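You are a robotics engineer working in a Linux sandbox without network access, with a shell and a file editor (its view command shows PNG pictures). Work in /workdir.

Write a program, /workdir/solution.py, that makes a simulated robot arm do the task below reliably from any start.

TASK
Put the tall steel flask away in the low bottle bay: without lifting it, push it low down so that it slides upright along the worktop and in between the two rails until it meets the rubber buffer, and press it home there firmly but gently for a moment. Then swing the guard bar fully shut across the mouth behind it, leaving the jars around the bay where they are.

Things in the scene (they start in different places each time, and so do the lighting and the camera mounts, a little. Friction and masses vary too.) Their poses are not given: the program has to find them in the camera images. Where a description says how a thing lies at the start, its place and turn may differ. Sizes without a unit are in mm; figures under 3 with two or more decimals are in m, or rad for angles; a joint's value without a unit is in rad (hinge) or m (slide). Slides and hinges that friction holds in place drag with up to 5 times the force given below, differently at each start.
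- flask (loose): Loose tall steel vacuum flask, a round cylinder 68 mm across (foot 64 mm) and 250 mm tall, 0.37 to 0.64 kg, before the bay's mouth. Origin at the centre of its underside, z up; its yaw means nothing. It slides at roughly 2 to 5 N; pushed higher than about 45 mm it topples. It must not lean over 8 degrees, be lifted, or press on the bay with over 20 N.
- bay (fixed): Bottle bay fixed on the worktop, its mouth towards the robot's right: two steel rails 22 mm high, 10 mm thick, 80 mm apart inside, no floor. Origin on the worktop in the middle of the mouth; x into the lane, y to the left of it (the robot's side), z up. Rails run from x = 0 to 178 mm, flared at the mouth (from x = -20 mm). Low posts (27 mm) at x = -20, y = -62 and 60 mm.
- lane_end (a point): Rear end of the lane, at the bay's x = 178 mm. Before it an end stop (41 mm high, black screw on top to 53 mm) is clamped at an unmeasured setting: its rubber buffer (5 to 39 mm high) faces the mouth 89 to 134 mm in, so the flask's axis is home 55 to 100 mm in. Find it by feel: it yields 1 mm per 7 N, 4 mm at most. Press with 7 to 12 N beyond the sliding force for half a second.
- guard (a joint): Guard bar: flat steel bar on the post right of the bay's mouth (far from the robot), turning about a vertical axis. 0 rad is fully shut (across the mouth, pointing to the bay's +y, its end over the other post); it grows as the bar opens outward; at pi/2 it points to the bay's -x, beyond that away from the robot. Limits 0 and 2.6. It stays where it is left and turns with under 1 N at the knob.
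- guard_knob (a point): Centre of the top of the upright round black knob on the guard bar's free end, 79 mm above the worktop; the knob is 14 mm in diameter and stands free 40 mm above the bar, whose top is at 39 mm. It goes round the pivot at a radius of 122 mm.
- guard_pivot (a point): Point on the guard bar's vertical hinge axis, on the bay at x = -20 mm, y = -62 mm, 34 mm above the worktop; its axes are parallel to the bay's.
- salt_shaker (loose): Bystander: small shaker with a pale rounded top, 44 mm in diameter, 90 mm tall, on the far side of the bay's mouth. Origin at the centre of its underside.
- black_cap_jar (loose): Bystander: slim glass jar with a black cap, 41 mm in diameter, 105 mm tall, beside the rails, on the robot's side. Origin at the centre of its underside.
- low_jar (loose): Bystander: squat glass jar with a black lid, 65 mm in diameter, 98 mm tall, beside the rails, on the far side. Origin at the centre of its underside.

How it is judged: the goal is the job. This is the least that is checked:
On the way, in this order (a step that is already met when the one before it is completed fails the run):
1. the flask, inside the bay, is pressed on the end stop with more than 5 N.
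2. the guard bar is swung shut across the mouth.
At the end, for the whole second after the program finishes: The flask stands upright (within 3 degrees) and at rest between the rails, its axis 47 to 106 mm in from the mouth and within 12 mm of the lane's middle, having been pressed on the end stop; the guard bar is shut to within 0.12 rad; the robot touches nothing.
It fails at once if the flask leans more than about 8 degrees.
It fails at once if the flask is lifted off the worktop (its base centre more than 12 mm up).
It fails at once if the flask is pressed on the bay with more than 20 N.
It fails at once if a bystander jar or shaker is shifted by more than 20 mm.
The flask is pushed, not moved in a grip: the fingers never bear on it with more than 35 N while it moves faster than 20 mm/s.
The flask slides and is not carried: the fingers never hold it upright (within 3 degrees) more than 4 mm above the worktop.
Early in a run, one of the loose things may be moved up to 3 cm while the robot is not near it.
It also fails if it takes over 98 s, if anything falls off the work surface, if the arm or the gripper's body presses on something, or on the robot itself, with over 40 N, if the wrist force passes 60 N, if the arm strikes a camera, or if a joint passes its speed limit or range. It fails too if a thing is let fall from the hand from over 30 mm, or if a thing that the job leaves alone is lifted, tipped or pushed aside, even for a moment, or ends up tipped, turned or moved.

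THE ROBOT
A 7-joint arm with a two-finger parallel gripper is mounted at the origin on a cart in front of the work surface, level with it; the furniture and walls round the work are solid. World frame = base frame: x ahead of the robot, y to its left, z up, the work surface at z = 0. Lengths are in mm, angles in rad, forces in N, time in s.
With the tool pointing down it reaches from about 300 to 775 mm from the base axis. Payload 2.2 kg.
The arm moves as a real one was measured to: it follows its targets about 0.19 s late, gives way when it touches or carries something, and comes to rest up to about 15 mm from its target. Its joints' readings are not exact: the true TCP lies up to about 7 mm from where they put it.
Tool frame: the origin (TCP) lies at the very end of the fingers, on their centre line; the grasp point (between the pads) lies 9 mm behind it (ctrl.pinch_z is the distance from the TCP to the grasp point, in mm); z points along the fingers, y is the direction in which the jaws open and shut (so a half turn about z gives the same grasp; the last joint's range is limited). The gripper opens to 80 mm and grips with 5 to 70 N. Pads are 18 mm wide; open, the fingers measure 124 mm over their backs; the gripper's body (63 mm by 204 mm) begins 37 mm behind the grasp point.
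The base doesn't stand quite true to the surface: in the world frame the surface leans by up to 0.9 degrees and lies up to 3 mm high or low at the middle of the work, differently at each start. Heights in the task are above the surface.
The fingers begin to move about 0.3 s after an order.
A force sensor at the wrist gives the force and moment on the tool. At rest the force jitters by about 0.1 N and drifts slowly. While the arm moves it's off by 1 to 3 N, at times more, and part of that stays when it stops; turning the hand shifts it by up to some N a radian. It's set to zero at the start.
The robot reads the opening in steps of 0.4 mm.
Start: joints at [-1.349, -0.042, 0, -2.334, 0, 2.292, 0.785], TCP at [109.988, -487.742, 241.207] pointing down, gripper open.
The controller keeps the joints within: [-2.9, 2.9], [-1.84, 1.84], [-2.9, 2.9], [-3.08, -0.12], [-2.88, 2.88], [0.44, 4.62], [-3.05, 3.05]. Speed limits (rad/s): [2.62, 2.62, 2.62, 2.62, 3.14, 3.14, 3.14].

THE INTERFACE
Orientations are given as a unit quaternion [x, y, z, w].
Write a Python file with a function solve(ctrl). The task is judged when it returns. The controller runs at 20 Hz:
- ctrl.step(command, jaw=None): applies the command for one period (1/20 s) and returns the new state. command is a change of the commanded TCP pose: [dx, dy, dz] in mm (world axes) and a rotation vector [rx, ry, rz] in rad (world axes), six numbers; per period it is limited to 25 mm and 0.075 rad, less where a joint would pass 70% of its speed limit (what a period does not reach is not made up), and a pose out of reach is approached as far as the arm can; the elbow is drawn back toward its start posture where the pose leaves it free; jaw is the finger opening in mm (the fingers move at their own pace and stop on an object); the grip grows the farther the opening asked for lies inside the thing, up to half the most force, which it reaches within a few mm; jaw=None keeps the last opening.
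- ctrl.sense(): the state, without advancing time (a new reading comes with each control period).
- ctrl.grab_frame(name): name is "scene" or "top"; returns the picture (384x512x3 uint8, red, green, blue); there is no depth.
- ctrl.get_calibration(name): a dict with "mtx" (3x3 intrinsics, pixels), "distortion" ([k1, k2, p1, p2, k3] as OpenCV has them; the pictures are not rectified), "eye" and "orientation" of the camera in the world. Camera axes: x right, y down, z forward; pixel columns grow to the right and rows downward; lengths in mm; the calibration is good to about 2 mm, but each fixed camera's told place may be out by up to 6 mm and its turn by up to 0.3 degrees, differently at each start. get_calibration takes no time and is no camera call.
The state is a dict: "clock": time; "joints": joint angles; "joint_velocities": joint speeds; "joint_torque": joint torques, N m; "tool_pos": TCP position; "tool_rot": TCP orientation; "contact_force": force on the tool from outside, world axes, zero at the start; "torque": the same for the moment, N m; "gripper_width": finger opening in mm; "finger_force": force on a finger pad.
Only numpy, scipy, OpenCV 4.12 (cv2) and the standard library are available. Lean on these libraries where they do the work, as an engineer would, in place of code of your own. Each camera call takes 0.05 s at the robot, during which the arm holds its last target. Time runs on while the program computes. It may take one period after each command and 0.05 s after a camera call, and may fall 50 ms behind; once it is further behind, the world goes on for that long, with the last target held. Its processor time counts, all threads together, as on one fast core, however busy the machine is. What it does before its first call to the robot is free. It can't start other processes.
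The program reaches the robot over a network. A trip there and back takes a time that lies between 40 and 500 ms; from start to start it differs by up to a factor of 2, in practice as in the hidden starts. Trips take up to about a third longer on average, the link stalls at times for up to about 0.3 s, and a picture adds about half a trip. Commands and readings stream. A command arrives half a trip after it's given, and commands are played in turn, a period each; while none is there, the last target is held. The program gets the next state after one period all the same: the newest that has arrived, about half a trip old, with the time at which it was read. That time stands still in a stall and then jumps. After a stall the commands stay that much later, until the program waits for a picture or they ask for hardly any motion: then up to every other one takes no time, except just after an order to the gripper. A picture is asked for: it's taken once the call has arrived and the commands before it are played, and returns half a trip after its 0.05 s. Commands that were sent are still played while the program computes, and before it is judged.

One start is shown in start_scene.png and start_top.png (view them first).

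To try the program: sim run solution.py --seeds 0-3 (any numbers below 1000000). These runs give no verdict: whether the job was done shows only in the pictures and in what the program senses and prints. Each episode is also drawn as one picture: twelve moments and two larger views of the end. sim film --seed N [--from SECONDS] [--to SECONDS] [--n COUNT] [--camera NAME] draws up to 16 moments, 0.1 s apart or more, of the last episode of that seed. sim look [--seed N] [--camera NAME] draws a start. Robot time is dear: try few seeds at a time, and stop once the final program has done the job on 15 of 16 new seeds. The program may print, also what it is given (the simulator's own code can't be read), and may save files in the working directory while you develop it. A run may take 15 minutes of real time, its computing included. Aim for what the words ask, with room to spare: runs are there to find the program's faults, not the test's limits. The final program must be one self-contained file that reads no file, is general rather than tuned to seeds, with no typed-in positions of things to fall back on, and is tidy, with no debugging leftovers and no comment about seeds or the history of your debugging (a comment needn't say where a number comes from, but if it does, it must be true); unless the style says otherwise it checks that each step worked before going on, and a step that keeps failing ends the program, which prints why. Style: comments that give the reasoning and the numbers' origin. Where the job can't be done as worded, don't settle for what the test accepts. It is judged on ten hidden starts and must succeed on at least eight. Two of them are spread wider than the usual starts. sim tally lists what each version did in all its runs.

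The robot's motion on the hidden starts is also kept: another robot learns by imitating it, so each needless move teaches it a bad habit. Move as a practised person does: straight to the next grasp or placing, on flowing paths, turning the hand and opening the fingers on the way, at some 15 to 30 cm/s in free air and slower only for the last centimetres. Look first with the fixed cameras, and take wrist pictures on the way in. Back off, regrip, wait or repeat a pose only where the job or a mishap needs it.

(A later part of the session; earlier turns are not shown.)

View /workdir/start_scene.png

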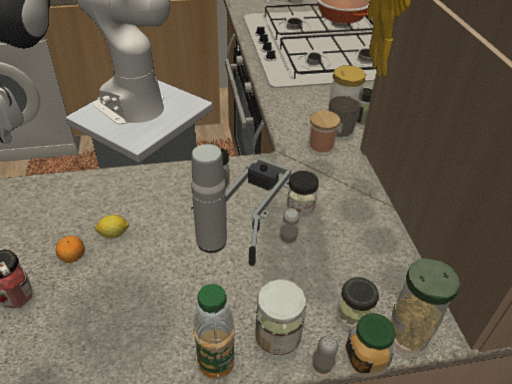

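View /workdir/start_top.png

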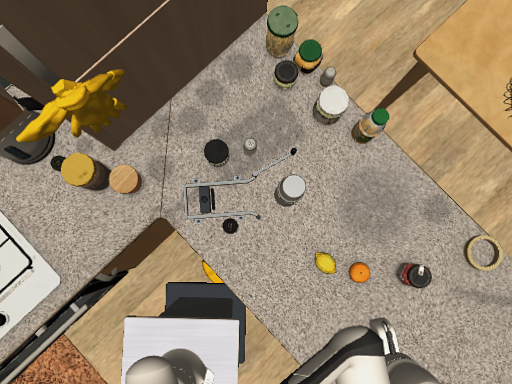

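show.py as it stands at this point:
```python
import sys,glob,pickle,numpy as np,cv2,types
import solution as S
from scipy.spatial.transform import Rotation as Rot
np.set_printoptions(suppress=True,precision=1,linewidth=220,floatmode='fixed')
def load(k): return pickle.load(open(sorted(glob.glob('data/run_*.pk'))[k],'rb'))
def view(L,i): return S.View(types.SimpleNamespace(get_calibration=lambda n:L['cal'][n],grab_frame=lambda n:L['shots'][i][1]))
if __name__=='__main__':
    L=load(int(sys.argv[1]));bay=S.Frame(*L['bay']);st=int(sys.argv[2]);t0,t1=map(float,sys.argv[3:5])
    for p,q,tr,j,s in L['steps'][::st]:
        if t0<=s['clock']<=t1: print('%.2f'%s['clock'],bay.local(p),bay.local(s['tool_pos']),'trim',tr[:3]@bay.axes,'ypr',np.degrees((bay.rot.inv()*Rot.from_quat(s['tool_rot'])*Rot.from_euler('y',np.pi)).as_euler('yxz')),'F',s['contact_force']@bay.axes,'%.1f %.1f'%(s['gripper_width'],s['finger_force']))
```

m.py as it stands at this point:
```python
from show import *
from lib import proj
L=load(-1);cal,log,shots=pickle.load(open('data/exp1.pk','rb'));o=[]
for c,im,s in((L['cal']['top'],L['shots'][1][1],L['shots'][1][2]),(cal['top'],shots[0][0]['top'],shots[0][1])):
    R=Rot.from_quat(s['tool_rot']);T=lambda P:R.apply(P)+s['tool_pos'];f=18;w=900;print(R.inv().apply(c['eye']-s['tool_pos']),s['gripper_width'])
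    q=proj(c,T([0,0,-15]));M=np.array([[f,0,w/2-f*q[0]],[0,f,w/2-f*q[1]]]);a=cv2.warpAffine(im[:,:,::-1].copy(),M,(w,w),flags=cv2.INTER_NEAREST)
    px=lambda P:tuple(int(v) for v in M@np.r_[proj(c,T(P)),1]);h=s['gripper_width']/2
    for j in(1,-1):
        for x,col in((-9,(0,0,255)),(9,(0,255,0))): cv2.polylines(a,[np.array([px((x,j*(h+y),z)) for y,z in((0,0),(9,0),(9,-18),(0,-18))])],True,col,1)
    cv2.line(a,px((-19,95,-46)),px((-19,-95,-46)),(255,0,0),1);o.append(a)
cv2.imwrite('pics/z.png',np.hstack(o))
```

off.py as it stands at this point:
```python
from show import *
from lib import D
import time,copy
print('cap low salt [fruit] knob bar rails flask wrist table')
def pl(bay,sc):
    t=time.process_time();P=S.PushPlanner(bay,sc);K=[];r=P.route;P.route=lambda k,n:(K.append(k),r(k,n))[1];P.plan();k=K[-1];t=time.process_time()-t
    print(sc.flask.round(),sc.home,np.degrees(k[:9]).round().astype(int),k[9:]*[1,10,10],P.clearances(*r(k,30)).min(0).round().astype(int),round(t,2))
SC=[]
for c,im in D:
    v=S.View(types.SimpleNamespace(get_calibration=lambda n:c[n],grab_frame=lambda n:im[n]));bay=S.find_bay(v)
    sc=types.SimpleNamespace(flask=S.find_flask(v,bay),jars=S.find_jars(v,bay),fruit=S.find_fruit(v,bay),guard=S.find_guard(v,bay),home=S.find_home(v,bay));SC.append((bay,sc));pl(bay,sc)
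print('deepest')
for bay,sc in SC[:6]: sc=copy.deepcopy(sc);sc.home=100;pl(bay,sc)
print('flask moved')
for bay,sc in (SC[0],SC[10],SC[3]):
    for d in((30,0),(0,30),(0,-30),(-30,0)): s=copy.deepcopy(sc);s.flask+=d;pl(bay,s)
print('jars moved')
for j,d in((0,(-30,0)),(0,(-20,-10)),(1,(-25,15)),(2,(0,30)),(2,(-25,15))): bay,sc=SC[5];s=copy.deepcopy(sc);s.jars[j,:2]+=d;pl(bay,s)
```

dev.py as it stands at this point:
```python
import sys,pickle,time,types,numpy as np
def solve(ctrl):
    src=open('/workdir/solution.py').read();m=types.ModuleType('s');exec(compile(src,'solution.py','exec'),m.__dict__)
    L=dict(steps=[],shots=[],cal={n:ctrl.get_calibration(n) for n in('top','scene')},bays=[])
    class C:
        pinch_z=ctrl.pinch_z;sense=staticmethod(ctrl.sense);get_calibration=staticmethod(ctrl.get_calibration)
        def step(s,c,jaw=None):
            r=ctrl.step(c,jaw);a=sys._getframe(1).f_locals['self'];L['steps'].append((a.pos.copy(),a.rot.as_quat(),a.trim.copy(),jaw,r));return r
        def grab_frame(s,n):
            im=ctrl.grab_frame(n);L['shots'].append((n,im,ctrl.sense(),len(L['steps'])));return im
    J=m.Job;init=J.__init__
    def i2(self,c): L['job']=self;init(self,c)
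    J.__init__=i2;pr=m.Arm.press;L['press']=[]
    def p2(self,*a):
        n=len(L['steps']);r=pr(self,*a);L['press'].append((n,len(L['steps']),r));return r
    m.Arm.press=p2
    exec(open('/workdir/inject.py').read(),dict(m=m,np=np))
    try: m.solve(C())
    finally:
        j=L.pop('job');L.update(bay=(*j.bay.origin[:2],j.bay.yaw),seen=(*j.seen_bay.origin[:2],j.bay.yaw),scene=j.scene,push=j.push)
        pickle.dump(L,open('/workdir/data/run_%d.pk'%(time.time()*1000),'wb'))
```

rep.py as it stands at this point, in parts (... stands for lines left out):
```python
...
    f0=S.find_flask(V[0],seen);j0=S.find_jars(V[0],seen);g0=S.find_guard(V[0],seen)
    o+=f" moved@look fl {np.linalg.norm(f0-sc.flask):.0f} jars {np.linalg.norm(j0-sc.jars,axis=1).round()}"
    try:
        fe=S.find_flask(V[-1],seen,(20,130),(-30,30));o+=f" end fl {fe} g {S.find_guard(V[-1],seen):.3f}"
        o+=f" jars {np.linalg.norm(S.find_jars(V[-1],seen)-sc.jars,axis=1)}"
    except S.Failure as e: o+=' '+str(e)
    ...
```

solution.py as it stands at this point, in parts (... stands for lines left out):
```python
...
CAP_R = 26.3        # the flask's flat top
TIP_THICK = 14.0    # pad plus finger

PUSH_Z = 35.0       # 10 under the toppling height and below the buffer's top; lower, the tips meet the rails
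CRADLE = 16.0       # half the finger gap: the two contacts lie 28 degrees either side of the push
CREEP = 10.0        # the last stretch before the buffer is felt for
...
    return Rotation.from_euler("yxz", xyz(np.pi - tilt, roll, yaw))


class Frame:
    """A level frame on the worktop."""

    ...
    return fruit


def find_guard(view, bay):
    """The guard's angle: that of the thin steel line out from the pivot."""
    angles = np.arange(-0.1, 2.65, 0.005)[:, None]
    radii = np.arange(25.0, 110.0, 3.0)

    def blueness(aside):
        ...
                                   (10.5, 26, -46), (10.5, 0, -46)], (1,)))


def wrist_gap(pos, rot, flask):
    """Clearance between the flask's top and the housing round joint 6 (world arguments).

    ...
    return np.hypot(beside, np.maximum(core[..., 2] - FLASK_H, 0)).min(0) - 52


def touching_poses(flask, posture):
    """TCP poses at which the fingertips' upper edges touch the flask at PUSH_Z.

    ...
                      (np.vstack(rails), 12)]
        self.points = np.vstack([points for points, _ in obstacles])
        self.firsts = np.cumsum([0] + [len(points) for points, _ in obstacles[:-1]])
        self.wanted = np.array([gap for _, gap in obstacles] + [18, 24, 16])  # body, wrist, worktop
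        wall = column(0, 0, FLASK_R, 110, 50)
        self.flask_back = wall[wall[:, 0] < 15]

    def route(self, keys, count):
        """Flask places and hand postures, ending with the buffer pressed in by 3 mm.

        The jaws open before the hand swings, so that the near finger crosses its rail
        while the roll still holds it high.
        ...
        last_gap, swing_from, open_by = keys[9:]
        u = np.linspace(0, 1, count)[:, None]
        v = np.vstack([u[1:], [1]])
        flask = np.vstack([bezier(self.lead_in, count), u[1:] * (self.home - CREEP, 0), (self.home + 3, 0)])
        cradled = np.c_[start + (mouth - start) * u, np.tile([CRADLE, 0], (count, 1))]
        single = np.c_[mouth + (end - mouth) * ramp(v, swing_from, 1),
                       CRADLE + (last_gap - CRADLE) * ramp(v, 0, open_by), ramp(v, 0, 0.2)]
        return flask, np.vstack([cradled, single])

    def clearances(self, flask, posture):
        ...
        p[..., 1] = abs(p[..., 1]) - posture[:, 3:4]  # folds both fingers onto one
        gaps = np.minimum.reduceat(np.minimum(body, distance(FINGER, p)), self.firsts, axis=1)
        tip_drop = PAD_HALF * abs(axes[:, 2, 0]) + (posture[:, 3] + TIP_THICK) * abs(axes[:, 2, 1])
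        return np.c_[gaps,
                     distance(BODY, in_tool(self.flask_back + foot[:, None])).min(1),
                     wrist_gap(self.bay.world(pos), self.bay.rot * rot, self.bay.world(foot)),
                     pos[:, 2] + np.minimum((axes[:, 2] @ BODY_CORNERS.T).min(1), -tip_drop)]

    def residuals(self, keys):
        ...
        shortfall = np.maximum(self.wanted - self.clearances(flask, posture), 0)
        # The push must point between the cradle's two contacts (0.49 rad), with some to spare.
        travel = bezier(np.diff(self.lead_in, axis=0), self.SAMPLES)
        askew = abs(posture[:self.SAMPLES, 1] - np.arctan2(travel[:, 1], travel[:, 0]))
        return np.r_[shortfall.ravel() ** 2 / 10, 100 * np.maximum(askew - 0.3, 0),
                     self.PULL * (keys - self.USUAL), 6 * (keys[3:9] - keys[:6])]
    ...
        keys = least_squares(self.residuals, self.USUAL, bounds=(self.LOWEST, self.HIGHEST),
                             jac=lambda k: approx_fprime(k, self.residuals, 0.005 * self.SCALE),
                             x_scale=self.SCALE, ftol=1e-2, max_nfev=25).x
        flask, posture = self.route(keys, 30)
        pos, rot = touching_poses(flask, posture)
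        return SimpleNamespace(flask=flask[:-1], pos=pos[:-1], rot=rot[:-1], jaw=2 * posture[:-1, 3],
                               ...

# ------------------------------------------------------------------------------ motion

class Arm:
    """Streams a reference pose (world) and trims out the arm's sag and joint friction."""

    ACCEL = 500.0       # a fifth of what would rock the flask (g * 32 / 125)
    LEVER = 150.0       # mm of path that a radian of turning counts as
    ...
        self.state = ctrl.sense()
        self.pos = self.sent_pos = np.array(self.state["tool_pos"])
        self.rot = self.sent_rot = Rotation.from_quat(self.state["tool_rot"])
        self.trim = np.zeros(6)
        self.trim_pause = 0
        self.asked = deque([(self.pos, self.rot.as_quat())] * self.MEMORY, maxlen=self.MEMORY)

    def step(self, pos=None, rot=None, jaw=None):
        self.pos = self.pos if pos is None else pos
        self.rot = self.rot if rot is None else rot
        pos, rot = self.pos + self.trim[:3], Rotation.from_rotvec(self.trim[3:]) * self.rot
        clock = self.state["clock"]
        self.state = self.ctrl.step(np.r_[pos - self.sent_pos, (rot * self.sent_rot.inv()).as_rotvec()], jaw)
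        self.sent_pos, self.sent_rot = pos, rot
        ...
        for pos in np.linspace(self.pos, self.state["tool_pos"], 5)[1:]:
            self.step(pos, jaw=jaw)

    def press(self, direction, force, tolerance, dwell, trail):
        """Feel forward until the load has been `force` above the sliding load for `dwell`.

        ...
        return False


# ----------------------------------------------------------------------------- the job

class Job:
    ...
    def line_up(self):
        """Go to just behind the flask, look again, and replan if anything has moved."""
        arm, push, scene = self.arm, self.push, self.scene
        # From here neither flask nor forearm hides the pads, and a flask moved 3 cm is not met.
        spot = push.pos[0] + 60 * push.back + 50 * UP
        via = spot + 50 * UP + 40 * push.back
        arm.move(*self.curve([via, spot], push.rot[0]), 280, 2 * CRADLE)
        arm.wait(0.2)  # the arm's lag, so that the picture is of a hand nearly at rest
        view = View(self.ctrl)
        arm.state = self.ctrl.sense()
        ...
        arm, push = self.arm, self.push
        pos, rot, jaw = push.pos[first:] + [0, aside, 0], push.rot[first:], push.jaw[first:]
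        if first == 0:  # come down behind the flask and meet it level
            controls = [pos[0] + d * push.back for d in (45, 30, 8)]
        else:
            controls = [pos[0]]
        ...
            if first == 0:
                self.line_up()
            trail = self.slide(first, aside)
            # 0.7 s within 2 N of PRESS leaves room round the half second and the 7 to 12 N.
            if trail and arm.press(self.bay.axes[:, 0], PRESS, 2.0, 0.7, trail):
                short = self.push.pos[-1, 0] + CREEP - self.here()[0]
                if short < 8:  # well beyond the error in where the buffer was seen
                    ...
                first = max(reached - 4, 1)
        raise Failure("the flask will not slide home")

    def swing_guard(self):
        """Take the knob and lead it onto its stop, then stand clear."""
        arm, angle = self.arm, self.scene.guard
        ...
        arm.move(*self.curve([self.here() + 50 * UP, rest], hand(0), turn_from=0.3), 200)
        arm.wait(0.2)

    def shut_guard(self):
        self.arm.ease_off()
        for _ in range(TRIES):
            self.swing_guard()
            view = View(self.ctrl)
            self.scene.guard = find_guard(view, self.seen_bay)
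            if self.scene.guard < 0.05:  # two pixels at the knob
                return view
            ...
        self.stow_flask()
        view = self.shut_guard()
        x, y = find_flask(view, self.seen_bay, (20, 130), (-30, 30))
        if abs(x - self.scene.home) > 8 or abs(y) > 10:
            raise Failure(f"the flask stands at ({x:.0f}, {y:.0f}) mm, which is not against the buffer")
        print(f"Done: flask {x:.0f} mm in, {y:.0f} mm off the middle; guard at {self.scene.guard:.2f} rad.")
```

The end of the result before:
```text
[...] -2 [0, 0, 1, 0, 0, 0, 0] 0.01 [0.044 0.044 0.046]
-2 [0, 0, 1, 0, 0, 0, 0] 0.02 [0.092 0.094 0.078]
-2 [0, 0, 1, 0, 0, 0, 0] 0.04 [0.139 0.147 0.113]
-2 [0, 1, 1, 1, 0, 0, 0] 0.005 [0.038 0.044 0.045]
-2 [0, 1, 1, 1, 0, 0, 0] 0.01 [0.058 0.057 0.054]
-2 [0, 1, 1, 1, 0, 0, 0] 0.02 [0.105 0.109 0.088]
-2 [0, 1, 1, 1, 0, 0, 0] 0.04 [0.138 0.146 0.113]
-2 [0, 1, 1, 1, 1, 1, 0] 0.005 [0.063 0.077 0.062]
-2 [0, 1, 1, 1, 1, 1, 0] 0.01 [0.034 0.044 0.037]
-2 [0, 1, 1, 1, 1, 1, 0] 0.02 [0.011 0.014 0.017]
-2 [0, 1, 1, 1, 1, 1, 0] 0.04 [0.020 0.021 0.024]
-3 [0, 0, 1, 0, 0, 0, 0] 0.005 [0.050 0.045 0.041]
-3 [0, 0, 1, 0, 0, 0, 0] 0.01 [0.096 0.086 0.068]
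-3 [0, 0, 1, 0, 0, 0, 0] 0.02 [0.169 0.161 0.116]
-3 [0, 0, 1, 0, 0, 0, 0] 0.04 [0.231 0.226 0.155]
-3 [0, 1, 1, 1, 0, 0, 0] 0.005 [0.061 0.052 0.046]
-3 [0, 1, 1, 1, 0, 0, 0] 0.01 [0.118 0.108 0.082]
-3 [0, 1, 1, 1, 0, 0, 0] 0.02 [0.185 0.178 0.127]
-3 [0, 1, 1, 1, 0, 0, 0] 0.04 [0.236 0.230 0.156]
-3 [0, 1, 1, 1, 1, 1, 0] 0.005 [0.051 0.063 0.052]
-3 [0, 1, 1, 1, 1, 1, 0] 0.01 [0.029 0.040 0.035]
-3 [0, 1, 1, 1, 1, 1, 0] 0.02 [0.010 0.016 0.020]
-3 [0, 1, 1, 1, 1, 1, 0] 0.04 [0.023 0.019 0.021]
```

```bash
cd /workdir; python3 - <<'E'
s=open('solution.py').read()
def R(a,b):
    global s
    assert s.count(a)==1,(s.count(a),a); s=s.replace(a,b)
def between(a,b,new):
    global s
    i=s.index(a);j=s.index(b,i);s=s[:i]+new+s[j:]

between("def wrist_gap(","def touching_poses",'''def wrist_place(pos, rot):
    """Centre (from the shoulder) and axis of joint 6 for world TCP poses.

    The elbow's swivel is a constant fitted to logged pushes; it is good to about 5 mm.
    """
    swivel = -0.13
    tool = rot.apply(UP)
    joint7 = pos - TOOL_LENGTH * tool - SHOULDER
    centre = joint7 - WRIST_OFFSET * unit(joint7 * [1, 1, 0])
    for _ in range(2):  # the wrist's place and the forearm's direction depend on each other
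        reach = np.linalg.norm(centre, axis=-1, keepdims=True)
        out, side = centre / reach, unit(np.cross(UP, centre))
        dip = np.arccos(np.clip((reach ** 2 + FOREARM ** 2 - UPPER_ARM ** 2) / (2 * reach * FOREARM), -1, 1))
        dip += np.arcsin(ELBOW_OFFSET / FOREARM)
        axis5 = out * np.cos(dip) - np.sin(dip) * (np.cross(out, side) * np.cos(swivel) + side * np.sin(swivel))
        axis6 = unit(np.cross(axis5, tool))
        centre = joint7 - WRIST_OFFSET * np.cross(tool, axis6)
    return centre, axis6


def spare_reach(centre):
    return UPPER_ARM + FOREARM - np.linalg.norm(centre, axis=-1)


def wrist_gap(centre, axis6, flask):
    """Clearance between the flask (world) and the housing round joint 6.

    That housing, in the pictures a capsule of 52 mm radius, juts forward at the height
    of the flask's top. It is why the hand leans back by about 42 degrees.
    """
    core = SHOULDER + centre + np.linspace(0, 84, 7)[:, None, None] * axis6 - flask
    beside = np.maximum(np.linalg.norm(core[..., :2], axis=-1) - (CAP_R + 2), 0)
    return np.hypot(beside, np.maximum(core[..., 2] - FLASK_H, 0)).min(0) - 52


''')
R('''PUSH_Z = 35.0 ''','''# The links of a Franka arm, which reproduce the TCP that this one reports.
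ELBOW_OFFSET, WRIST_OFFSET, TOOL_LENGTH = 82.5, 88.0, 219.2
LINKS = [(0, 333, 0), (0, 0, -1), (0, 316, 1), (ELBOW_OFFSET, 0, 1), (-ELBOW_OFFSET, 384, -1),
         (0, 0, 1), (WRIST_OFFSET, TOOL_LENGTH, 1)]  # Craig's a, d, and twist in quarter turns
SHOULDER = 333 * UP
UPPER_ARM, FOREARM = np.hypot(316, ELBOW_OFFSET), np.hypot(384, ELBOW_OFFSET)

PUSH_Z = 35.0 ''')
R("[18, 24, 16])  # body, wrist, worktop","[18, 24, 16, 30])  # body, wrist, worktop, reach")
R('''        return np.c_[gaps,''','''        wrist, axis6 = wrist_place(self.bay.world(pos), self.bay.rot * rot)
        return np.c_[gaps,''')
R("wrist_gap(self.bay.world(pos), self.bay.rot * rot, self.bay.world(foot))","wrist_gap(wrist, axis6, self.bay.world(foot))")
R("-tip_drop)]","-tip_drop),\n                     spare_reach(wrist)]")
R('''        """Flask places and hand postures, ending with the buffer pressed in by 3 mm.
''','''        """Flask places and hand postures. The first and last are only checked for clearance:
        the hand coming down 35 mm short of the flask, and pressing 5 mm past home.
''')
R('''        flask = np.vstack([bezier(self.lead_in, count), u[1:] * (self.home - CREEP, 0), (self.home + 3, 0)])
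''','''        flask = np.vstack([self.lead_in[0] + 35 * behind(start[1])[:2], bezier(self.lead_in, count),
                           u[1:] * (self.home - CREEP, 0), (self.home + 5, 0)])
''')
R("np.vstack([cradled, single])","np.vstack([cradled[0], cradled, single])")
R("posture[:self.SAMPLES, 1]","posture[1:self.SAMPLES + 1, 1]")
between("        flask, posture = self.route(keys, 30)","\n\n# ---",'''        flask, posture = (rows[1:-1] for rows in self.route(keys, 30))
        pos, rot = touching_poses(flask, posture)
        return SimpleNamespace(flask=flask, pos=pos, rot=rot, jaw=2 * posture[:, 3], start=keys[:3])
''')
R('''class Frame:''','''def behind(yaw):
    return -xyz(np.cos(yaw), np.sin(yaw), 0)


class Frame:''')

R('''class Arm:
    """Streams a reference pose (world) and trims out the arm's sag and joint friction."""
''','''def kinematics(joints):
    """TCP position, orientation and Jacobian (world)."""
    axes, pos, origins, spins = np.eye(3), np.zeros(3), [], []
    turns = Rotation.from_euler("XZ", np.c_[[link[2] * np.pi / 2 for link in LINKS], joints]).as_matrix()
    for (a, d, _), turn in zip(LINKS, turns):
        pos = pos + a * axes[:, 0] + d * axes @ turn[:, 2]
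        axes = axes @ turn
        origins.append(pos)
        spins.append(axes[:, 2])
    rot = Rotation.from_matrix(axes) * Rotation.from_euler("z", -np.pi / 4)
    return pos, rot, np.hstack([np.cross(spins, pos - np.array(origins)), spins]).T


class FrictionModel:
    """Predicts how far joint friction will hold the TCP back, so that it can be led by as much.

    Each joint trails its target by a dead band. Left alone, that puts the hand up to 8 mm
    and 4 degrees off whenever joints reverse. All numbers here are fitted to logged motion.
    """

    DEAD_BAND = np.array([4.2, 6.5, 5.0, 7.0, 14.0, 14.0, 17.0]) / 1000
    ELBOW_PULL = 0.027 * np.array([0, 1, 1, 1, 1, 1, 0])  # per period, towards the start posture

    def __init__(self, joints):
        self.home = self.joints = np.array(joints)
        self.direction = np.zeros(7)

    def lead(self, pos, rot):
        now_pos, now_rot, jacobian = kinematics(self.joints)
        pull = self.ELBOW_PULL * (self.home - self.joints)
        twist = np.r_[pos - now_pos, (rot * now_rot.inv()).as_rotvec()]
        change = np.clip(pull + np.linalg.pinv(jacobian) @ (twist - jacobian @ pull), -0.1, 0.1)
        self.joints = self.joints + change
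        # A reversal counts after 3 mrad and takes at least four periods, to keep commands smooth.
        self.direction = np.clip(self.direction + np.clip(change / 0.0015, -0.5, 0.5), -1, 1)
        return jacobian @ (self.DEAD_BAND * self.direction)


class Arm:
    """Streams a reference pose (world), leading the joints' friction and trimming out sag."""
''')
R('''        self.trim = np.zeros(6)
''','''        self.friction = FrictionModel(self.state["joints"])
        self.trim = np.zeros(6)
''')
R('''        pos, rot = self.pos + self.trim[:3], Rotation.from_rotvec(self.trim[3:]) * self.rot
''','''        lead = self.trim + self.friction.lead(self.pos, self.rot)
        pos, rot = self.pos + lead[:3], Rotation.from_rotvec(lead[3:]) * self.rot
''')
between("    def press(self","# ----------------------------------------------------------------------------- the job",'''    def press(self, direction, trail):
        """Feel forward and hold PRESS; `trail` holds the states of the slide so far."""
        start, held = self.pos, 0.0
        for _ in range(round(7 / DT)):
            extra = extra_load(trail, direction)
            held = held + DT if abs(extra - PRESS) < 1.5 else 0.0
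            if held >= 0.3:  # the press lasts for another LAG, which makes a good half second
                return True
            if (self.pos - start) @ direction > 70:  # three times the give that PRESS needs
                break
            # Count in the force that commands still on their way will add.
            coming = self.STIFFNESS * (self.pos - self.asked[-self.LAG][0]) @ direction
            if extra > 2:  # or the trim would fight the give of the arm
                self.trim_pause = self.MEMORY
            stalled = trail[-1]["clock"] == trail[-2]["clock"]
            speed = 0.0 if stalled else np.clip(7 * (PRESS - extra - coming), -30, 30)
            self.step(self.pos + speed * DT * direction)
            trail.append(self.state)
        return False


def extra_load(trail, direction):
    """The present load along `direction` beyond that of the last centimetre of free travel.

    Taking the difference also cancels the force sensor's offset at this attitude.
    """
    along, load = np.array([(s["tool_pos"] @ direction, -s["contact_force"] @ direction) for s in trail]).T
    ago = along.max() - along
    free = (ago > 5) & (ago < 15)  # hand and buffer give about 4 mm under the press
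    return load[-2:].mean() - np.median(load[free] if free.any() else load)


''')
between("        # From here neither flask","        arm.wait(0.2)  # the arm's lag",'''        # 60 mm back and from the robot's side, neither flask nor forearm hides the pads and a
        # flask moved by 3 cm is not met. Coming more from that side also takes less reach.
        tilt, start_yaw, _ = push.start
        for yaw in min(start_yaw, -0.35) - np.arange(0, 0.6, 0.1):
            spot, rot = xyz(*scene.flask, PUSH_Z + 45) + (FLASK_R + 60) * behind(yaw), attitude(tilt, yaw, 0)
            if spare_reach(wrist_place(self.bay.world(spot), self.bay.rot * rot)[0]) > 30:
                break
        arm.move(*self.curve([spot + 60 * UP + 15 * behind(yaw), spot], rot), 280, 2 * CRADLE)
''')
R("d * push.back for","d * behind(push.start[1]) for")
R('''            # 0.7 s within 2 N of PRESS leaves room round the half second and the 7 to 12 N.
            if trail and arm.press(self.bay.axes[:, 0], PRESS, 2.0, 0.7, trail):''','''            if trail and arm.press(self.bay.axes[:, 0], trail):''')
between("    def swing_guard","    def shut_guard",'''    def knob_poses(self, angle):
        """TCP poses that have the pads on the knob, the tips 17 mm above the bar.

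        At the open guard the hand is nearly upright and turned, to miss the tall things
        beyond. It ends leaning back and facing a little away, to keep the wrist off the flask.
        """
        rot = attitude(0.5 - 0.17 * angle, 0.55 * angle - 0.2, 0)
        return on_bar(angle, z=KNOB_H - 14) + rot.apply(self.ctrl.pinch_z * UP), rot

    def take_knob(self):
        arm, here = self.arm, self.here()
        knob, rot = self.knob_poses(self.scene.guard)
        # Back off the flask, rise until the hand's body is over the jars, and only then turn.
        controls = [here - [22, 0, 0], xyz(here[0] - 35, here[1], 135), knob + 75 * UP, knob + 45 * UP, knob]
        pos, rot = self.curve(controls, rot, turn_from=0.3)
        speed = np.interp(np.linalg.norm(pos - pos[-1], axis=1), [10, 60], [70, 250])
        jaw = np.interp(np.linspace(0, 1, len(pos)), [0.4, 0.7], [arm.state["gripper_width"], 40])
        arm.move(pos, rot, speed, jaw)
        # The pads are 18 mm wide, and the hand goes on settling while the fingers start.
        arm.wait(1.5, until=lambda s: np.linalg.norm(s["tool_pos"] - arm.pos) < 8)
        # A light grip lets the knob turn in the pads: the full 35 N adds about 5 N of drag.
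        return arm.wait(1.5, 2 * KNOB_R - 0.7, until=lambda s: s["finger_force"] > 2 and s["gripper_width"] < 16)

    def swing_knob(self):
        """Lead the knob round, and on past zero until it is felt to stand on its stop."""
        arm, forward, trail = self.arm, self.bay.axes[:, 0], []
        angles = np.linspace(self.scene.guard, -0.3, 60)  # 37 mm over: the arm's give under 16 N
        pos, rot = self.knob_poses(angles)
        speed = np.interp(angles, [-0.05, 0.05, 0.45], [28, 45, 160])
        for state in arm.follow(self.bay.world(pos), self.bay.rot * rot, speed):
            trail.append(state)
            if self.here()[0] > PIVOT[0] - 20:
                arm.trim_pause = arm.MEMORY
                standing = (state["tool_pos"] - trail[-3]["tool_pos"]) @ forward < 1
                if standing and extra_load(trail, forward) > 2:
                    return

    def let_go(self):
        """Up off the knob, then back far enough to uncover bar and flask for the camera."""
        arm = self.arm
        arm.ease_off(jaw=40)
        arm.wait(1.2, until=lambda s: s["gripper_width"] > 2 * KNOB_R + 3)
        shut, rot = self.knob_poses(0.0)
        arm.move(*self.curve([self.here() + 50 * UP, shut + [-60, 15, 55]], rot, turn_from=0.3), 200)
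        arm.wait(0.2)

''')
R("            self.swing_guard()\n","            if self.take_knob():\n                self.swing_knob()\n            self.let_go()\n")
R("np.arange(25.0, 110.0, 3.0)","np.arange(20.0, reach, 3.0)");R("def find_guard(view, bay):","def find_guard(view, bay, reach=110):")
R("find_guard(view, self.seen_bay)","find_guard(view, self.seen_bay, reach=80)  # the forearm may hide the rest")
R('''abs(x - self.scene.home) > 8 or abs(y) > 10''','''abs(x - self.scene.home) > 10 or abs(y) > 14''')
open('solution.py','w').write(s)
E
sed -i 's/S.find_guard(V\[-1\],seen)/S.find_guard(V[-1],seen,80)/' rep.py
cat > m.py <<'E'
from show import *
L=load(-1);s=L['steps'][100][-1];p,r,J=S.kinematics(s['joints']);print(p-s['tool_pos'],(r*Rot.from_quat(s['tool_rot']).inv()).magnitude())
E
python3 m.py; OMP_NUM_THREADS=1 python3 off.py | head -13; sim run dev.py --seeds 3,11; OMP_NUM_THREADS=1 python3 rep.py 2;python3 show.py -1 3 2 99
```

```text
[-0.0 -0.0 -0.0] 1.1567065772251489e-06
cap low salt [fruit] knob bar rails flask wrist table
[-100.0   50.0] 58.0 [ 45 -20   2  42 -18  13  42   7   0] [37.2  2.7  4.3] [ 19  60  38  29  14   8   6  20  22  17 209] 0.34
[-122.0   21.0] 91.0 [ 47  -9  -2  43 -20  11  42  24  -6] [39.0  2.3  3.9] [ 14  32  54  12  53   8  15   5  19  22  14 106] 0.38
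[-114.0   42.0] 71.5 [ 44 -17   4  42 -17  15  42  16  -4] [38.5  2.6  4.1] [ 16  45  41  69  36  17   9   8  20  23  16 214] 0.22
[-134.0   26.0] 55.5 [43  0  4 42 -7  9 42 11  0] [39.0  1.7  3.5] [21 49 56 16 35 17  9  7 20 23 18 33] 0.28
[-107.0   20.0] 88.5 [ 44 -14   4  42 -13  14  40  23  -6] [39.0  2.4  4.1] [ 14  33  42  91  45  21  10   8  20  22  14 183] 0.24
[-90.0  33.0] 85.0 [ 45 -25   2  42 -18  13  41  23  -6] [38.9  2.1  4.0] [ 14  37  44  31 104  14   8   6  20  22  14 160] 0.16
[-138.0   21.0] 82.0 [ 46  -3 -12  42 -18  11  42  20  -6] [38.1  2.5  3.8] [ 15  39  33  13  45   9  13   5  20  21  14 116] 0.29
[-126.0   51.0] 66.0 [ 43 -27   7  42 -18  13  42  15  -4] [38.5  2.5  4.0] [ 16  50  48  15  14   8   7  19  22  16 197] 0.15
[-109.0   23.0] 72.0 [ 44   0   0  42 -18  13  43  14  -6] [34.7  2.8  3.8] [15 46 51 14 54 10 13  7 20 23 14 92] 0.3
[-101.0   49.0] 69.0 [ 44 -19   3  42 -12  13  43  17  -4] [36.9  2.6  4.4] [ 16  37  43  34  22   9   7  20  22  17 188] 0.2
[-115.0    5.0] 67.0 [ 44 -13   3  42 -12  13  41  13  -2] [36.3  2.5  4.2] [ 17  36  39  29  80  16   9   7  20  22  17 110] 0.27
[-127.0   53.0] 100.0 [ 43 -20   3  42 -18  13  41  27  -6] [39.0  3.3  5.1] [ 14  29  41  22  16  14   8   7  19  21  14 271] 0.19
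seed 3: ran (19.99 s, 0.68 s of it while the program computed)
  peaks (forces smoothed over 0.04 s; joint_speed as a share of its limit): {'wrist_N': 11.57, 'joint_speed': 0.37}
  printed:
    Done: flask 56 mm in, 10 mm off the middle; guard at -0.02 rad.
seed 11: ran (21.39 s, 0.52 s of it while the program computed)
  peaks (forces smoothed over 0.04 s; joint_speed as a share of its limit): {'wrist_N': 11.48, 'joint_speed': 0.32}
  printed:
    Done: flask 103 mm in, 5 mm off the middle; guard at -0.06 rad.
seed 3 drawn, picture: /workdir/pics/film_19_3.png
seed 11 drawn, picture: /workdir/pics/film_19_11.png
2 run
[-2] bay [481.0, -235.0] off [ 0.2 -4.7] trip 0.25 fl [-134.0   25.7] home 55.5 moved@look fl 0 jars [0.0 0.0 0.0] end fl [56.4 10.4] g -0.016 jars [0.1 0.0 0.0]
   press True t 8.1-10.4 peak 8.8 in-band 0.95s  2ff slide 0.9 max 1.7 press 9.6 | beyond plan [ 8.2 -1.2  1.1] | guard [] grip 12 end 18.2
    cap 17@10.7 low 51@10.7 salt 27@12.7 fruit 25@5.8 fruit2 21@4.2 rail 14@7.2 body 15@10.7 wrist 15@10.7 table 18@5.7 white 57@14.4 bottle 60@14.3 knob 12@6.0 bar 9@6.8
[-1] bay [470.0, -92.0] off [2.2 5.7] trip 0.26 fl [-127.0   53.0] home 100.0 moved@look fl 0 jars [0.0 0.0 0.0] end fl [103.5   4.6] g -0.057 jars [0.5 0.0 0.0]
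   press True t 9.4-12.0 peak 9.3 in-band 0.80s  2ff slide 0.9 max 1.6 press 9.9 | beyond plan [12.1 -3.8  4.5] | guard [] grip 14 end 19.6
    cap -2@11.0 low 24@12.4 salt 27@13.1 fruit 21@19.0 fruit2 18@4.4 rail 5@7.0 body 12@12.2 wrist 17@8.4 table 17@7.4 white 143@15.2 bottle 176@14.6 knob 17@6.1 bar 7@7.0
2.02 [-261.4  132.6  138.4] [-329.5  200.3  183.9] trim [0.4 0.3 0.3] ypr [-10.1  -2.8  11.8] F [-0.9 -0.0 -0.6] 31.8 0.0
2.18 [-237.2  111.4  117.6] [-297.8  175.7  169.2] trim [0.2 0.2 0.2] ypr [-16.2  -3.8   5.2] F [-1.3  0.3 -1.0] 31.8 0.0
2.33 [-221.5   98.4   99.1] [-269.3  152.2  153.5] trim [-0.0 -0.0  0.1] ypr [-23.7  -4.0  -2.5] F [-2.1  0.5 -1.1] 31.8 0.0
2.48 [-214.3   93.1   85.3] [-243.3  129.4  134.5] trim [-0.3 -0.2 -0.0] ypr [-31.9  -2.9 -10.8] F [-2.1  0.6 -1.1] 31.8 0.0
2.63 [-212.6   92.3   80.0] [-225.2  111.8  112.7] trim [-0.7 -0.5 -0.1] ypr [-38.2  -1.2 -17.3] F [-1.7  2.3 -2.3] 31.8 0.0
2.78 [-212.6   92.3   80.0] [-215.5  101.6   93.9] trim [-1.1 -0.8 -0.1] ypr [-41.4  -0.0 -19.8] F [-2.2  1.4 -2.3] 31.8 0.0
3.32 [-211.8   91.4   75.7] [-213.2   93.1   79.7] trim [-1.2 -1.2 -0.0] ypr [-42.3   0.2 -20.4] F [-2.2  2.4 -2.5] 31.8 0.0
3.46 [-209.4   89.2   65.2] [-213.3   93.0   79.7] trim [-1.1 -1.3  0.0] ypr [-42.3   0.2 -20.4] F [-2.0  2.4 -2.6] 31.8 0.0
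3.62 [-202.7   84.3   46.3] [-213.4   92.7   79.6] trim [-1.0 -1.4  0.1] ypr [-42.3   0.2 -20.6] F [-2.4  2.3 -2.2] 31.8 0.0
3.77 [-192.5   78.9   33.5] [-212.1   91.4   76.0] trim [-0.9 -1.5  0.1] ypr [-42.3   0.2 -20.8] F [-2.1  2.4 -1.9] 31.8 0.0
3.92 [-181.4   74.1   29.5] [-207.4   88.9   64.0] trim [-1.0 -1.5  0.1] ypr [-42.2   0.4 -21.0] F [-1.6  2.1 -2.1] 31.8 0.0
4.07 [-172.7   70.8   28.9] [-198.7   85.2   46.5] trim [-1.2 -1.5  0.0] ypr [-42.5   1.4 -21.2] F [-2.5  2.4 -3.0] 31.8 0.0
4.22 [-166.1   68.2   28.9] [-186.5   80.6   32.7] trim [-1.5 -1.7 -0.2] ypr [-42.9   2.8 -21.3] F [-2.0  2.6 -3.1] 31.8 0.0
4.36 [-159.8   65.6   28.9] [-175.0   76.3   26.9] trim [-1.7 -2.2 -0.1] ypr [-43.2   3.7 -21.2] F [-1.6  1.7 -3.3] 31.8 0.0
4.52 [-153.5   61.9   28.9] [-168.5   70.1   27.1] trim [-1.8 -2.7  0.2] ypr [-43.2   3.6 -21.2] F [-1.9  2.2 -2.5] 31.8 0.0
4.66 [-145.6   57.4   28.9] [-164.7   65.8   28.0] trim [-1.8 -2.6  0.4] ypr [-43.2   3.4 -21.3] F [-2.2  2.4 -2.4] 31.8 0.0
4.82 [-135.3   51.8   28.9] [-159.9   62.9   28.2] trim [-1.7 -2.3  0.5] ypr [-43.1   3.5 -21.2] F [-3.2  3.1 -2.4] 31.8 0.6
4.96 [-124.2   45.8   28.9] [-153.6   61.0   27.9] trim [-1.6 -2.1  0.6] ypr [-43.1   3.9 -21.2] F [-3.8  2.8 -2.0] 31.8 0.6
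5.12 [-112.9   39.9   28.9] [-144.9   56.0   28.3] trim [-1.5 -2.0  0.8] ypr [-43.0   4.3 -21.0] F [-3.1  3.4 -2.8] 31.8 0.5
5.27 [-101.6   34.3   29.0] [-134.8   49.3   28.9] trim [-1.4 -1.9  0.8] ypr [-42.6   4.7 -20.7] F [-3.2  2.4 -3.2] 31.8 0.5
5.41 [-90.1  29.0  29.0] [-124.0   43.2   29.6] trim [-1.3 -1.6  0.8] ypr [-42.4   5.1 -20.4] F [-3.3  2.6 -3.3] 31.8 0.5
5.57 [-78.4  24.0  29.0] [-111.6   37.6   30.2] trim [-1.2 -1.4  0.7] ypr [-42.2   5.8 -20.1] F [-2.9  2.2 -3.4] 31.8 0.5
5.72 [-67.5  19.9  29.0] [-99.8  33.3  30.3] trim [-1.1 -1.3  0.5] ypr [-42.1   6.5 -19.7] F [-3.8  2.7 -3.2] 31.8 0.6
5.87 [-57.9  16.7  29.0] [-88.1  29.4  30.4] trim [-1.1 -1.3  0.4] ypr [-42.1   7.2 -19.2] F [-3.4  2.0 -2.8] 31.8 0.6
6.01 [-49.4  14.5  29.0] [-77.3  25.6  30.6] trim [-1.2 -1.5  0.2] ypr [-42.1   7.9 -18.8] F [-3.2  2.2 -3.5] 31.8 0.6
6.16 [-41.3  13.0  29.1] [-65.5  21.9  30.5] trim [-1.3 -1.7 -0.0] ypr [-42.2   8.8 -18.4] F [-3.6  1.7 -2.4] 31.8 0.7
6.32 [-33.2  13.0  29.4] [-53.7  18.8  30.4] trim [-1.4 -2.1 -0.2] ypr [-42.3   9.8 -18.1] F [-3.3  2.0 -2.5] 31.8 0.7
6.46 [-26.0  16.5  31.0] [-45.7  16.8  30.0] trim [-1.5 -2.5 -0.4] ypr [-42.2  10.7 -18.0] F [-3.7  2.3 -2.5] 31.8 0.8
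6.61 [-19.9  21.6  32.8] [-38.6  15.1  29.8] trim [-1.6 -2.9 -0.5] ypr [-42.1  11.6 -17.9] F [-3.4  2.0 -1.9] 31.8 0.8
6.77 [-14.3  27.3  34.6] [-32.4  14.0  30.4] trim [-1.6 -3.2 -0.6] ypr [-42.1  11.9 -17.6] F [-2.9  1.8 -2.6] 34.2 0.4
6.92 [-7.0 30.9 35.5] [-27.5  14.7  30.6] trim [-1.6 -3.3 -0.7] ypr [-42.4  12.0 -17.3] F [-3.7  1.1 -0.9] 40.1 0.6
7.07 [ 0.2 34.4 36.0] [-22.1  17.0  30.8] trim [-1.7 -3.1 -0.7] ypr [-42.8  12.4 -17.3] F [-3.7  1.3 -1.3] 46.0 0.7
7.22 [ 2.9 36.3 35.7] [-16.1  20.7  31.5] trim [-2.0 -2.9 -0.5] ypr [-43.0  12.8 -17.5] F [-3.7  1.3 -1.8] 51.5 0.7
7.37 [ 5.4 38.8 35.4] [-9.1 24.9 32.3] trim [-2.4 -2.5 -0.3] ypr [-43.0  12.9 -17.2] F [-3.5  1.4 -2.4] 58.2 0.7
7.51 [ 7.7 42.3 34.9] [-3.1 28.9 32.7] trim [-2.7 -2.0  0.2] ypr [-43.1  12.1 -15.4] F [-3.3  1.3 -2.1] 64.5 0.7
7.66 [ 9.8 44.1 34.1] [ 0.8 32.5 32.3] trim [-2.8 -1.5  0.7] ypr [-42.9  11.0 -12.7] F [-3.1  0.7 -1.2] 69.2 0.7
7.81 [11.7 45.6 33.3] [ 2.2 35.7 31.9] trim [-2.6 -1.1  1.3] ypr [-42.6   9.7 -10.1] F [-3.7 -0.1 -1.3] 73.5 0.7
7.97 [13.3 46.9 32.5] [ 3.1 38.8 31.4] trim [-2.2 -0.9  1.9] ypr [-42.4   8.4  -7.6] F [-3.5  0.7 -1.5] 77.4 0.7
8.12 [14.7 48.1 31.7] [ 4.6 40.1 30.8] trim [-1.7 -0.7  2.5] ypr [-42.2   7.2  -5.2] F [-4.1  0.3 -2.1] 77.8 0.6
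8.27 [15.9 49.1 30.8] [ 7.1 41.4 30.2] trim [-1.2 -0.3  3.2] ypr [-41.9   6.1  -2.7] F [-4.0  0.2 -2.7] 77.8 0.5
8.42 [17.1 50.0 30.0] [ 9.7 42.9 29.6] trim [-0.7  0.2  3.8] ypr [-41.7   5.0  -0.2] F [-3.7  0.4 -3.2] 77.8 0.5
8.56 [18.4 50.2 29.2] [12.1 44.7 29.3] trim [-0.4  0.7  4.3] ypr [-41.6   4.1   2.2] F [-3.9  0.2 -3.3] 77.8 0.5
8.71 [19.9 49.3 28.4] [14.2 46.9 29.1] trim [-0.2  1.1  4.7] ypr [-41.6   3.1   4.8] F [-3.7  0.6 -3.2] 77.8 0.4
8.86 [21.4 48.1 27.5] [15.8 49.2 28.7] trim [-0.0  1.3  5.1] ypr [-41.6   2.1   7.4] F [-3.8 -0.8 -2.5] 77.8 0.4
9.01 [23.0 46.8 26.7] [17.4 51.3 28.4] trim [0.0 1.2 5.4] ypr [-41.5   1.0  10.1] F [-4.1 -0.7 -3.2] 77.8 0.6
9.16 [24.6 45.4 25.9] [18.9 52.3 28.7] trim [0.0 1.0 5.5] ypr [-41.4  -0.1  12.9] F [-4.0 -0.7 -3.4] 77.8 0.5
9.31 [26.0 44.2 25.3] [20.4 52.2 29.7] trim [-0.1  0.6  5.5] ypr [-41.2  -1.3  15.8] F [-3.3 -0.4 -3.1] 77.8 0.5
9.46 [29.5 43.8 25.1] [21.9 51.5 30.8] trim [-0.2  0.1  5.2] ypr [-41.1  -2.5  18.8] F [-3.4 -0.7 -3.2] 77.8 0.5
9.62 [34.0 43.8 25.1] [23.6 50.2 31.0] trim [-0.3 -0.4  4.6] ypr [-41.0  -3.7  21.6] F [-3.6 -0.7 -3.2] 77.8 0.5
9.77 [38.5 43.8 25.1] [25.4 48.4 30.2] trim [-0.5 -0.9  3.9] ypr [-41.0  -4.3  23.0] F [-3.7 -0.9 -1.9] 77.8 0.6
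9.91 [42.9 43.8 25.1] [27.7 47.9 30.2] trim [-0.9 -1.2  3.3] ypr [-41.0  -4.4  23.2] F [-4.1 -0.6 -2.3] 77.8 0.6
10.07 [47.2 43.8 25.1] [32.1 47.3 30.5] trim [-1.6 -1.6  2.6] ypr [-41.2  -4.2  23.0] F [-3.8 -1.1 -3.1] 77.8 0.5
10.22 [51.6 43.8 25.1] [37.9 46.8 30.9] trim [-1.6 -2.1  1.8] ypr [-41.5  -4.0  22.8] F [-3.6 -1.4 -3.5] 77.8 0.5
10.37 [56.1 43.8 25.1] [43.0 46.5 31.2] trim [-1.6 -2.6  0.8] ypr [-41.6  -3.9  22.9] F [-3.4 -0.9 -3.7] 77.8 0.4
10.52 [60.6 43.8 25.1] [46.7 46.1 31.1] trim [-1.6 -3.0 -0.2] ypr [-41.6  -3.9  23.1] F [-3.4 -1.4 -3.2] 77.8 0.6
10.66 [63.6 43.8 25.1] [47.7 45.2 30.8] trim [-1.6 -3.3 -1.1] ypr [-41.4  -4.0  23.2] F [-7.0 -0.4 -0.8] 77.8 2.1
10.81 [65.2 43.8 25.1] [48.1 44.3 30.8] trim [-1.6 -3.3 -1.1] ypr [-41.2  -4.1  23.3] F [-8.8 -0.4 -0.4] 77.8 2.9
10.96 [66.2 43.8 25.1] [48.4 42.8 30.7] trim [-1.6 -3.3 -1.1] ypr [-40.9  -4.3  23.4] F [-10.0  -0.6   0.7] 77.8 3.6
11.11 [67.8 43.8 25.1] [48.2 42.2 30.4] trim [-1.6 -3.3 -1.1] ypr [-40.7  -4.5  23.6] F [-9.3 -0.3  1.2] 77.8 3.2
11.27 [70.0 43.8 25.1] [48.0 42.1 30.2] trim [-1.6 -3.3 -1.1] ypr [-40.7  -4.7  23.8] F [-9.3 -0.7  1.2] 77.8 3.2
11.42 [71.6 43.8 25.1] [48.0 41.9 30.0] trim [-1.6 -3.3 -1.1] ypr [-40.6  -5.0  24.0] F [-10.0  -0.3   1.4] 77.8 3.6
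11.57 [72.4 43.8 25.1] [48.2 41.4 29.9] trim [-1.6 -3.3 -1.1] ypr [-40.6  -5.1  24.0] F [-10.9  -0.3   2.0] 77.8 4.0
11.72 [72.9 43.8 25.1] [48.5 40.6 29.8] trim [-1.6 -3.3 -1.1] ypr [-40.5  -5.2  23.9] F [-11.7  -0.5   2.5] 77.8 4.4
11.87 [73.4 43.8 25.1] [48.6 40.1 29.7] trim [-1.6 -3.3 -1.1] ypr [-40.4  -5.4  24.1] F [-12.0  -0.5   2.2] 77.8 4.6
12.01 [67.4 42.8 26.2] [48.5 39.9 29.5] trim [-1.6 -3.3 -1.1] ypr [-40.4  -5.6  24.2] F [-12.1  -0.8   2.3] 77.8 4.7
12.17 [48.5 39.9 29.6] [48.6 39.7 29.5] trim [-1.6 -3.3 -1.1] ypr [-40.4  -5.6  24.2] F [-12.5  -0.7   2.9] 77.8 4.9
12.32 [43.4 39.7 31.8] [48.3 39.3 29.4] trim [-1.6 -3.3 -1.1] ypr [-40.3  -5.7  24.2] F [-9.6 -0.9  1.5] 77.8 3.6
12.47 [32.3 37.0 44.1] [45.4 38.5 29.8] trim [-1.6 -3.3 -1.1] ypr [-40.3  -6.0  24.7] F [-2.2 -0.7 -2.8] 77.8 0.0
12.61 [14.8 27.9 64.1] [40.9 37.1 31.5] trim [-1.6 -3.3 -1.1] ypr [-40.6  -6.1  25.3] F [-2.5 -1.1 -2.4] 77.8 0.0
12.76 [-10.1  10.7  84.8] [34.5 35.2 33.7] trim [-1.6 -3.3 -1.1] ypr [-40.8  -6.0  25.3] F [-2.0 -0.7 -3.2] 77.8 0.0
12.92 [-37.3 -10.4  99.5] [22.3 30.0 43.3] trim [-1.6 -3.3 -1.1] ypr [-41.2  -5.8  25.2] F [-2.3  0.0 -3.7] 77.8 0.0
13.07 [-65.5 -33.5 107.9] [ 2.8 17.7 63.5] trim [-1.2 -3.0 -0.6] ypr [-41.0  -5.7  25.3] F [-2.6  0.1 -2.3] 77.8 0.0
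13.22 [-94.0 -57.7 109.2] [-24.4   0.3  85.3] trim [-1.1 -2.8 -0.3] ypr [-39.2  -5.7  26.4] F [-2.9 -0.9 -1.2] 77.8 0.0
13.37 [-119.9  -80.1  100.7] [-52.7 -18.6  99.2] trim [-1.0 -2.8 -0.0] ypr [-34.8  -5.6  29.2] F [-2.2 -1.4 -2.3] 73.5 0.0
13.52 [-133.2  -91.8   83.3] [-82.5 -38.7 109.8] trim [-0.8 -2.9  0.1] ypr [-28.6  -4.9  33.6] F [-3.2 -1.1 -0.1] 62.5 0.0
13.66 [-135.9  -94.2   68.5] [-109.3  -61.2  112.5] trim [-0.6 -3.1  0.0] ypr [-21.0  -3.5  38.6] F [-2.8 -1.8  0.3] 50.7 0.0
13.82 [-136.1  -94.5   59.9] [-128.2  -81.9  102.2] trim [-0.3 -3.3 -0.2] ypr [-14.0  -1.5  43.4] F [-0.9 -1.2  0.9] 40.5 0.0
13.97 [-136.2  -94.5   56.4] [-132.5  -90.4   82.9] trim [-0.1 -3.3 -0.4] ypr [-11.7  -0.4  45.6] F [ 0.0 -2.5 -0.6] 40.1 0.0
14.11 [-136.2  -94.5   56.4] [-133.1  -92.7   66.3] trim [-0.3 -3.5 -0.3] ypr [-11.6  -0.3  46.0] F [-0.2 -1.3 -0.8] 40.1 0.0
14.27 [-136.2  -94.5   56.4] [-134.5  -93.7   56.5] trim [-0.6 -3.7 -0.2] ypr [-11.7  -0.3  45.8] F [-0.5 -1.7 -0.9] 40.1 0.0
14.41 [-136.2  -94.5   56.4] [-135.5  -94.7   55.3] trim [-0.8 -3.8 -0.1] ypr [-11.6  -0.3  45.8] F [-0.6 -1.2 -0.4] 40.1 0.0
14.57 [-136.2  -94.5   56.4] [-136.3  -96.4   56.5] trim [-0.9 -3.6 -0.0] ypr [-11.4  -0.4  46.0] F [-0.8 -1.7 -0.2] 40.1 0.0
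14.72 [-136.2  -94.5   56.4] [-136.5  -97.1   56.9] trim [-0.9 -3.3 -0.0] ypr [-11.2  -0.3  46.1] F [-0.3 -1.5 -0.0] 38.9 0.0
14.86 [-136.2  -94.5   56.4] [-136.6  -97.5   56.9] trim [-0.8 -2.8 -0.1] ypr [-11.1  -0.3  46.3] F [-0.3 -1.4 -0.1] 26.7 0.0
15.01 [-136.2  -94.5   56.4] [-136.8  -97.8   56.8] trim [-0.7 -2.3 -0.2] ypr [-10.9  -0.2  46.4] F [-0.5 -1.4 -0.1] 14.5 0.0
15.16 [-137.0  -91.3   56.4] [-136.7  -97.9   56.7] trim [-0.6 -1.8 -0.2] ypr [-10.9  -0.1  46.6] F [ 0.1 -0.5  2.2] 13.8 11.7
15.31 [-139.2  -79.4   56.4] [-136.7  -97.9   56.7] trim [-0.5 -1.2 -0.3] ypr [-10.8  -0.1  46.7] F [ 0.2 -0.1  2.4] 13.8 11.8
15.46 [-140.3  -57.1   56.4] [-136.9  -97.9   56.7] trim [-0.4 -0.6 -0.3] ypr [-10.8  -0.0  46.7] F [ 2.3 -0.7  1.5] 13.8 11.8
15.61 [-136.9  -33.6   56.5] [-137.5  -95.5   56.6] trim [-0.3 -0.1 -0.4] ypr [-11.1  -0.1  44.9] F [ 3.2 -2.7  3.9] 13.8 11.7
15.76 [-129.0  -11.2   56.6] [-139.8  -83.5   56.4] trim [-0.1  0.0 -0.4] ypr [-12.2   0.1  40.7] F [ 1.1 -3.5  3.4] 13.8 11.9
15.92 [-116.9    9.2   56.7] [-141.0  -64.3   56.2] trim [-0.1  0.1 -0.4] ypr [-13.7   0.0  34.7] F [-1.0 -4.5  2.3] 13.8 12.1
16.07 [-101.2   26.9   56.8] [-138.8  -42.7   55.9] trim [-0.0  0.2 -0.4] ypr [-15.4  -0.1  28.8] F [-1.7 -4.3  2.6] 13.8 11.9
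16.22 [-82.2  41.2  56.9] [-132.3  -20.6   55.5] trim [-0.0  0.3 -0.3] ypr [-17.2  -0.1  22.9] F [-3.4 -3.2  2.0] 13.8 12.0
16.37 [-61.5  51.3  57.0] [-121.3    0.3   55.2] trim [-0.0  0.4 -0.2] ypr [-19.0  -0.1  17.1] F [-4.7 -2.5  2.0] 13.8 12.0
16.51 [-44.7  56.3  57.1] [-106.9   18.3   55.0] trim [-0.1  0.6 -0.1] ypr [-20.8  -0.1  11.5] F [-6.2  0.1  2.3] 13.8 12.3
16.67 [-32.5  58.4  57.2] [-86.7  35.4  54.8] trim [-0.1  0.7  0.0] ypr [-22.9  -0.1   5.4] F [-5.7  2.6  1.7] 13.8 12.4
16.82 [-23.7  59.1  57.2] [-66.0  46.8  54.6] trim [-0.2  0.9  0.2] ypr [-24.6  -0.0   0.4] F [-5.2  2.0  0.6] 13.8 12.0
16.96 [-17.4  59.2  57.3] [-49.5  52.6  54.5] trim [-0.2  1.2  0.5] ypr [-25.7   0.1  -3.2] F [-4.4  1.2 -0.1] 13.8 12.4
17.12 [-12.2  59.0  57.3] [-36.5  55.4  54.5] trim [-0.3  1.5  0.8] ypr [-26.5   0.1  -6.0] F [-4.8  1.2 -0.4] 13.8 12.8
17.27 [-7.8 58.7 57.3] [-27.7  56.6  54.5] trim [-0.3  1.6  0.9] ypr [-27.1   0.1  -7.6] F [-4.7  1.3 -1.3] 13.8 13.2
17.41 [-3.6 58.3 57.3] [-22.0  57.0  54.6] trim [-0.3  1.6  0.9] ypr [-27.5   0.0  -8.9] F [-4.7  1.0 -0.9] 13.8 13.4
17.57 [ 0.5 57.7 57.4] [-17.3  57.1  54.6] trim [-0.3  1.6  0.9] ypr [-28.0  -0.0 -10.1] F [-4.7  0.7 -1.4] 13.8 13.5
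17.71 [ 4.6 57.0 57.4] [-14.2  57.1  54.6] trim [-0.3  1.6  0.9] ypr [-28.3  -0.1 -11.2] F [-5.1  1.1 -1.5] 13.8 13.5
17.87 [ 8.7 56.2 57.4] [-11.3  57.0  54.6] trim [-0.3  1.6  0.9] ypr [-28.6  -0.1 -12.4] F [-6.7  2.0  0.7] 13.8 13.5
18.01 [-0.6 56.4 56.0] [-11.2  56.9  54.6] trim [-0.3  1.6  0.9] ypr [-28.8  -0.4 -13.4] F [-8.5  1.6 -1.5] 13.8 13.2
18.17 [-11.3  57.0  54.6] [-11.0  56.7  54.6] trim [-0.3  1.6  0.9] ypr [-29.0  -0.6 -14.6] F [-10.3   2.6  -0.4] 13.8 13.0
18.31 [-11.3  57.0  54.6] [-11.1  56.7  54.6] trim [-0.3  1.6  0.9] ypr [-29.0  -0.7 -15.2] F [-7.1  1.1 -0.8] 13.8 12.9
18.47 [-11.3  57.0  54.6] [-11.5  56.8  54.6] trim [-0.3  1.6  0.9] ypr [-29.2  -0.7 -15.0] F [-1.9  1.8 -1.4] 14.9 0.0
18.62 [-11.3  57.0  57.1] [-11.0  57.9  54.5] trim [-0.3  1.6  0.9] ypr [-29.6  -0.4 -14.9] F [-1.7  1.9 -1.5] 27.5 0.0
18.77 [-13.0  57.5  69.8] [-10.5  58.1  54.5] trim [-0.3  1.6  0.9] ypr [-29.7  -0.4 -14.9] F [-1.5  1.9 -1.4] 38.9 0.0
18.92 [-24.0  60.5  90.6] [-10.5  58.3  54.5] trim [-0.4  1.5  0.9] ypr [-29.8  -0.3 -14.9] F [-1.4  1.6 -1.3] 40.1 0.0
19.06 [-47.5  66.7 105.7] [-11.1  59.0  55.4] trim [-0.4  1.3  0.9] ypr [-30.0   0.1 -15.0] F [-1.4  1.8 -2.2] 40.1 0.0
19.22 [-66.5  71.7 110.9] [-16.8  59.0  65.7] trim [-0.3  1.0  0.9] ypr [-30.1   0.5 -14.9] F [-0.8  2.0 -2.4] 40.1 0.0
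19.37 [-74.5  73.8 112.1] [-33.9  60.0  85.7] trim [0.1 0.9 1.2] ypr [-29.1   0.1 -12.4] F [-1.7  1.4 -1.4] 40.1 0.0
19.51 [-75.9  74.2 112.3] [-55.6  63.7 104.1] trim [0.4 1.1 1.6] ypr [-28.1  -0.7 -10.2] F [-2.1  1.7 -1.1] 40.1 0.0
```

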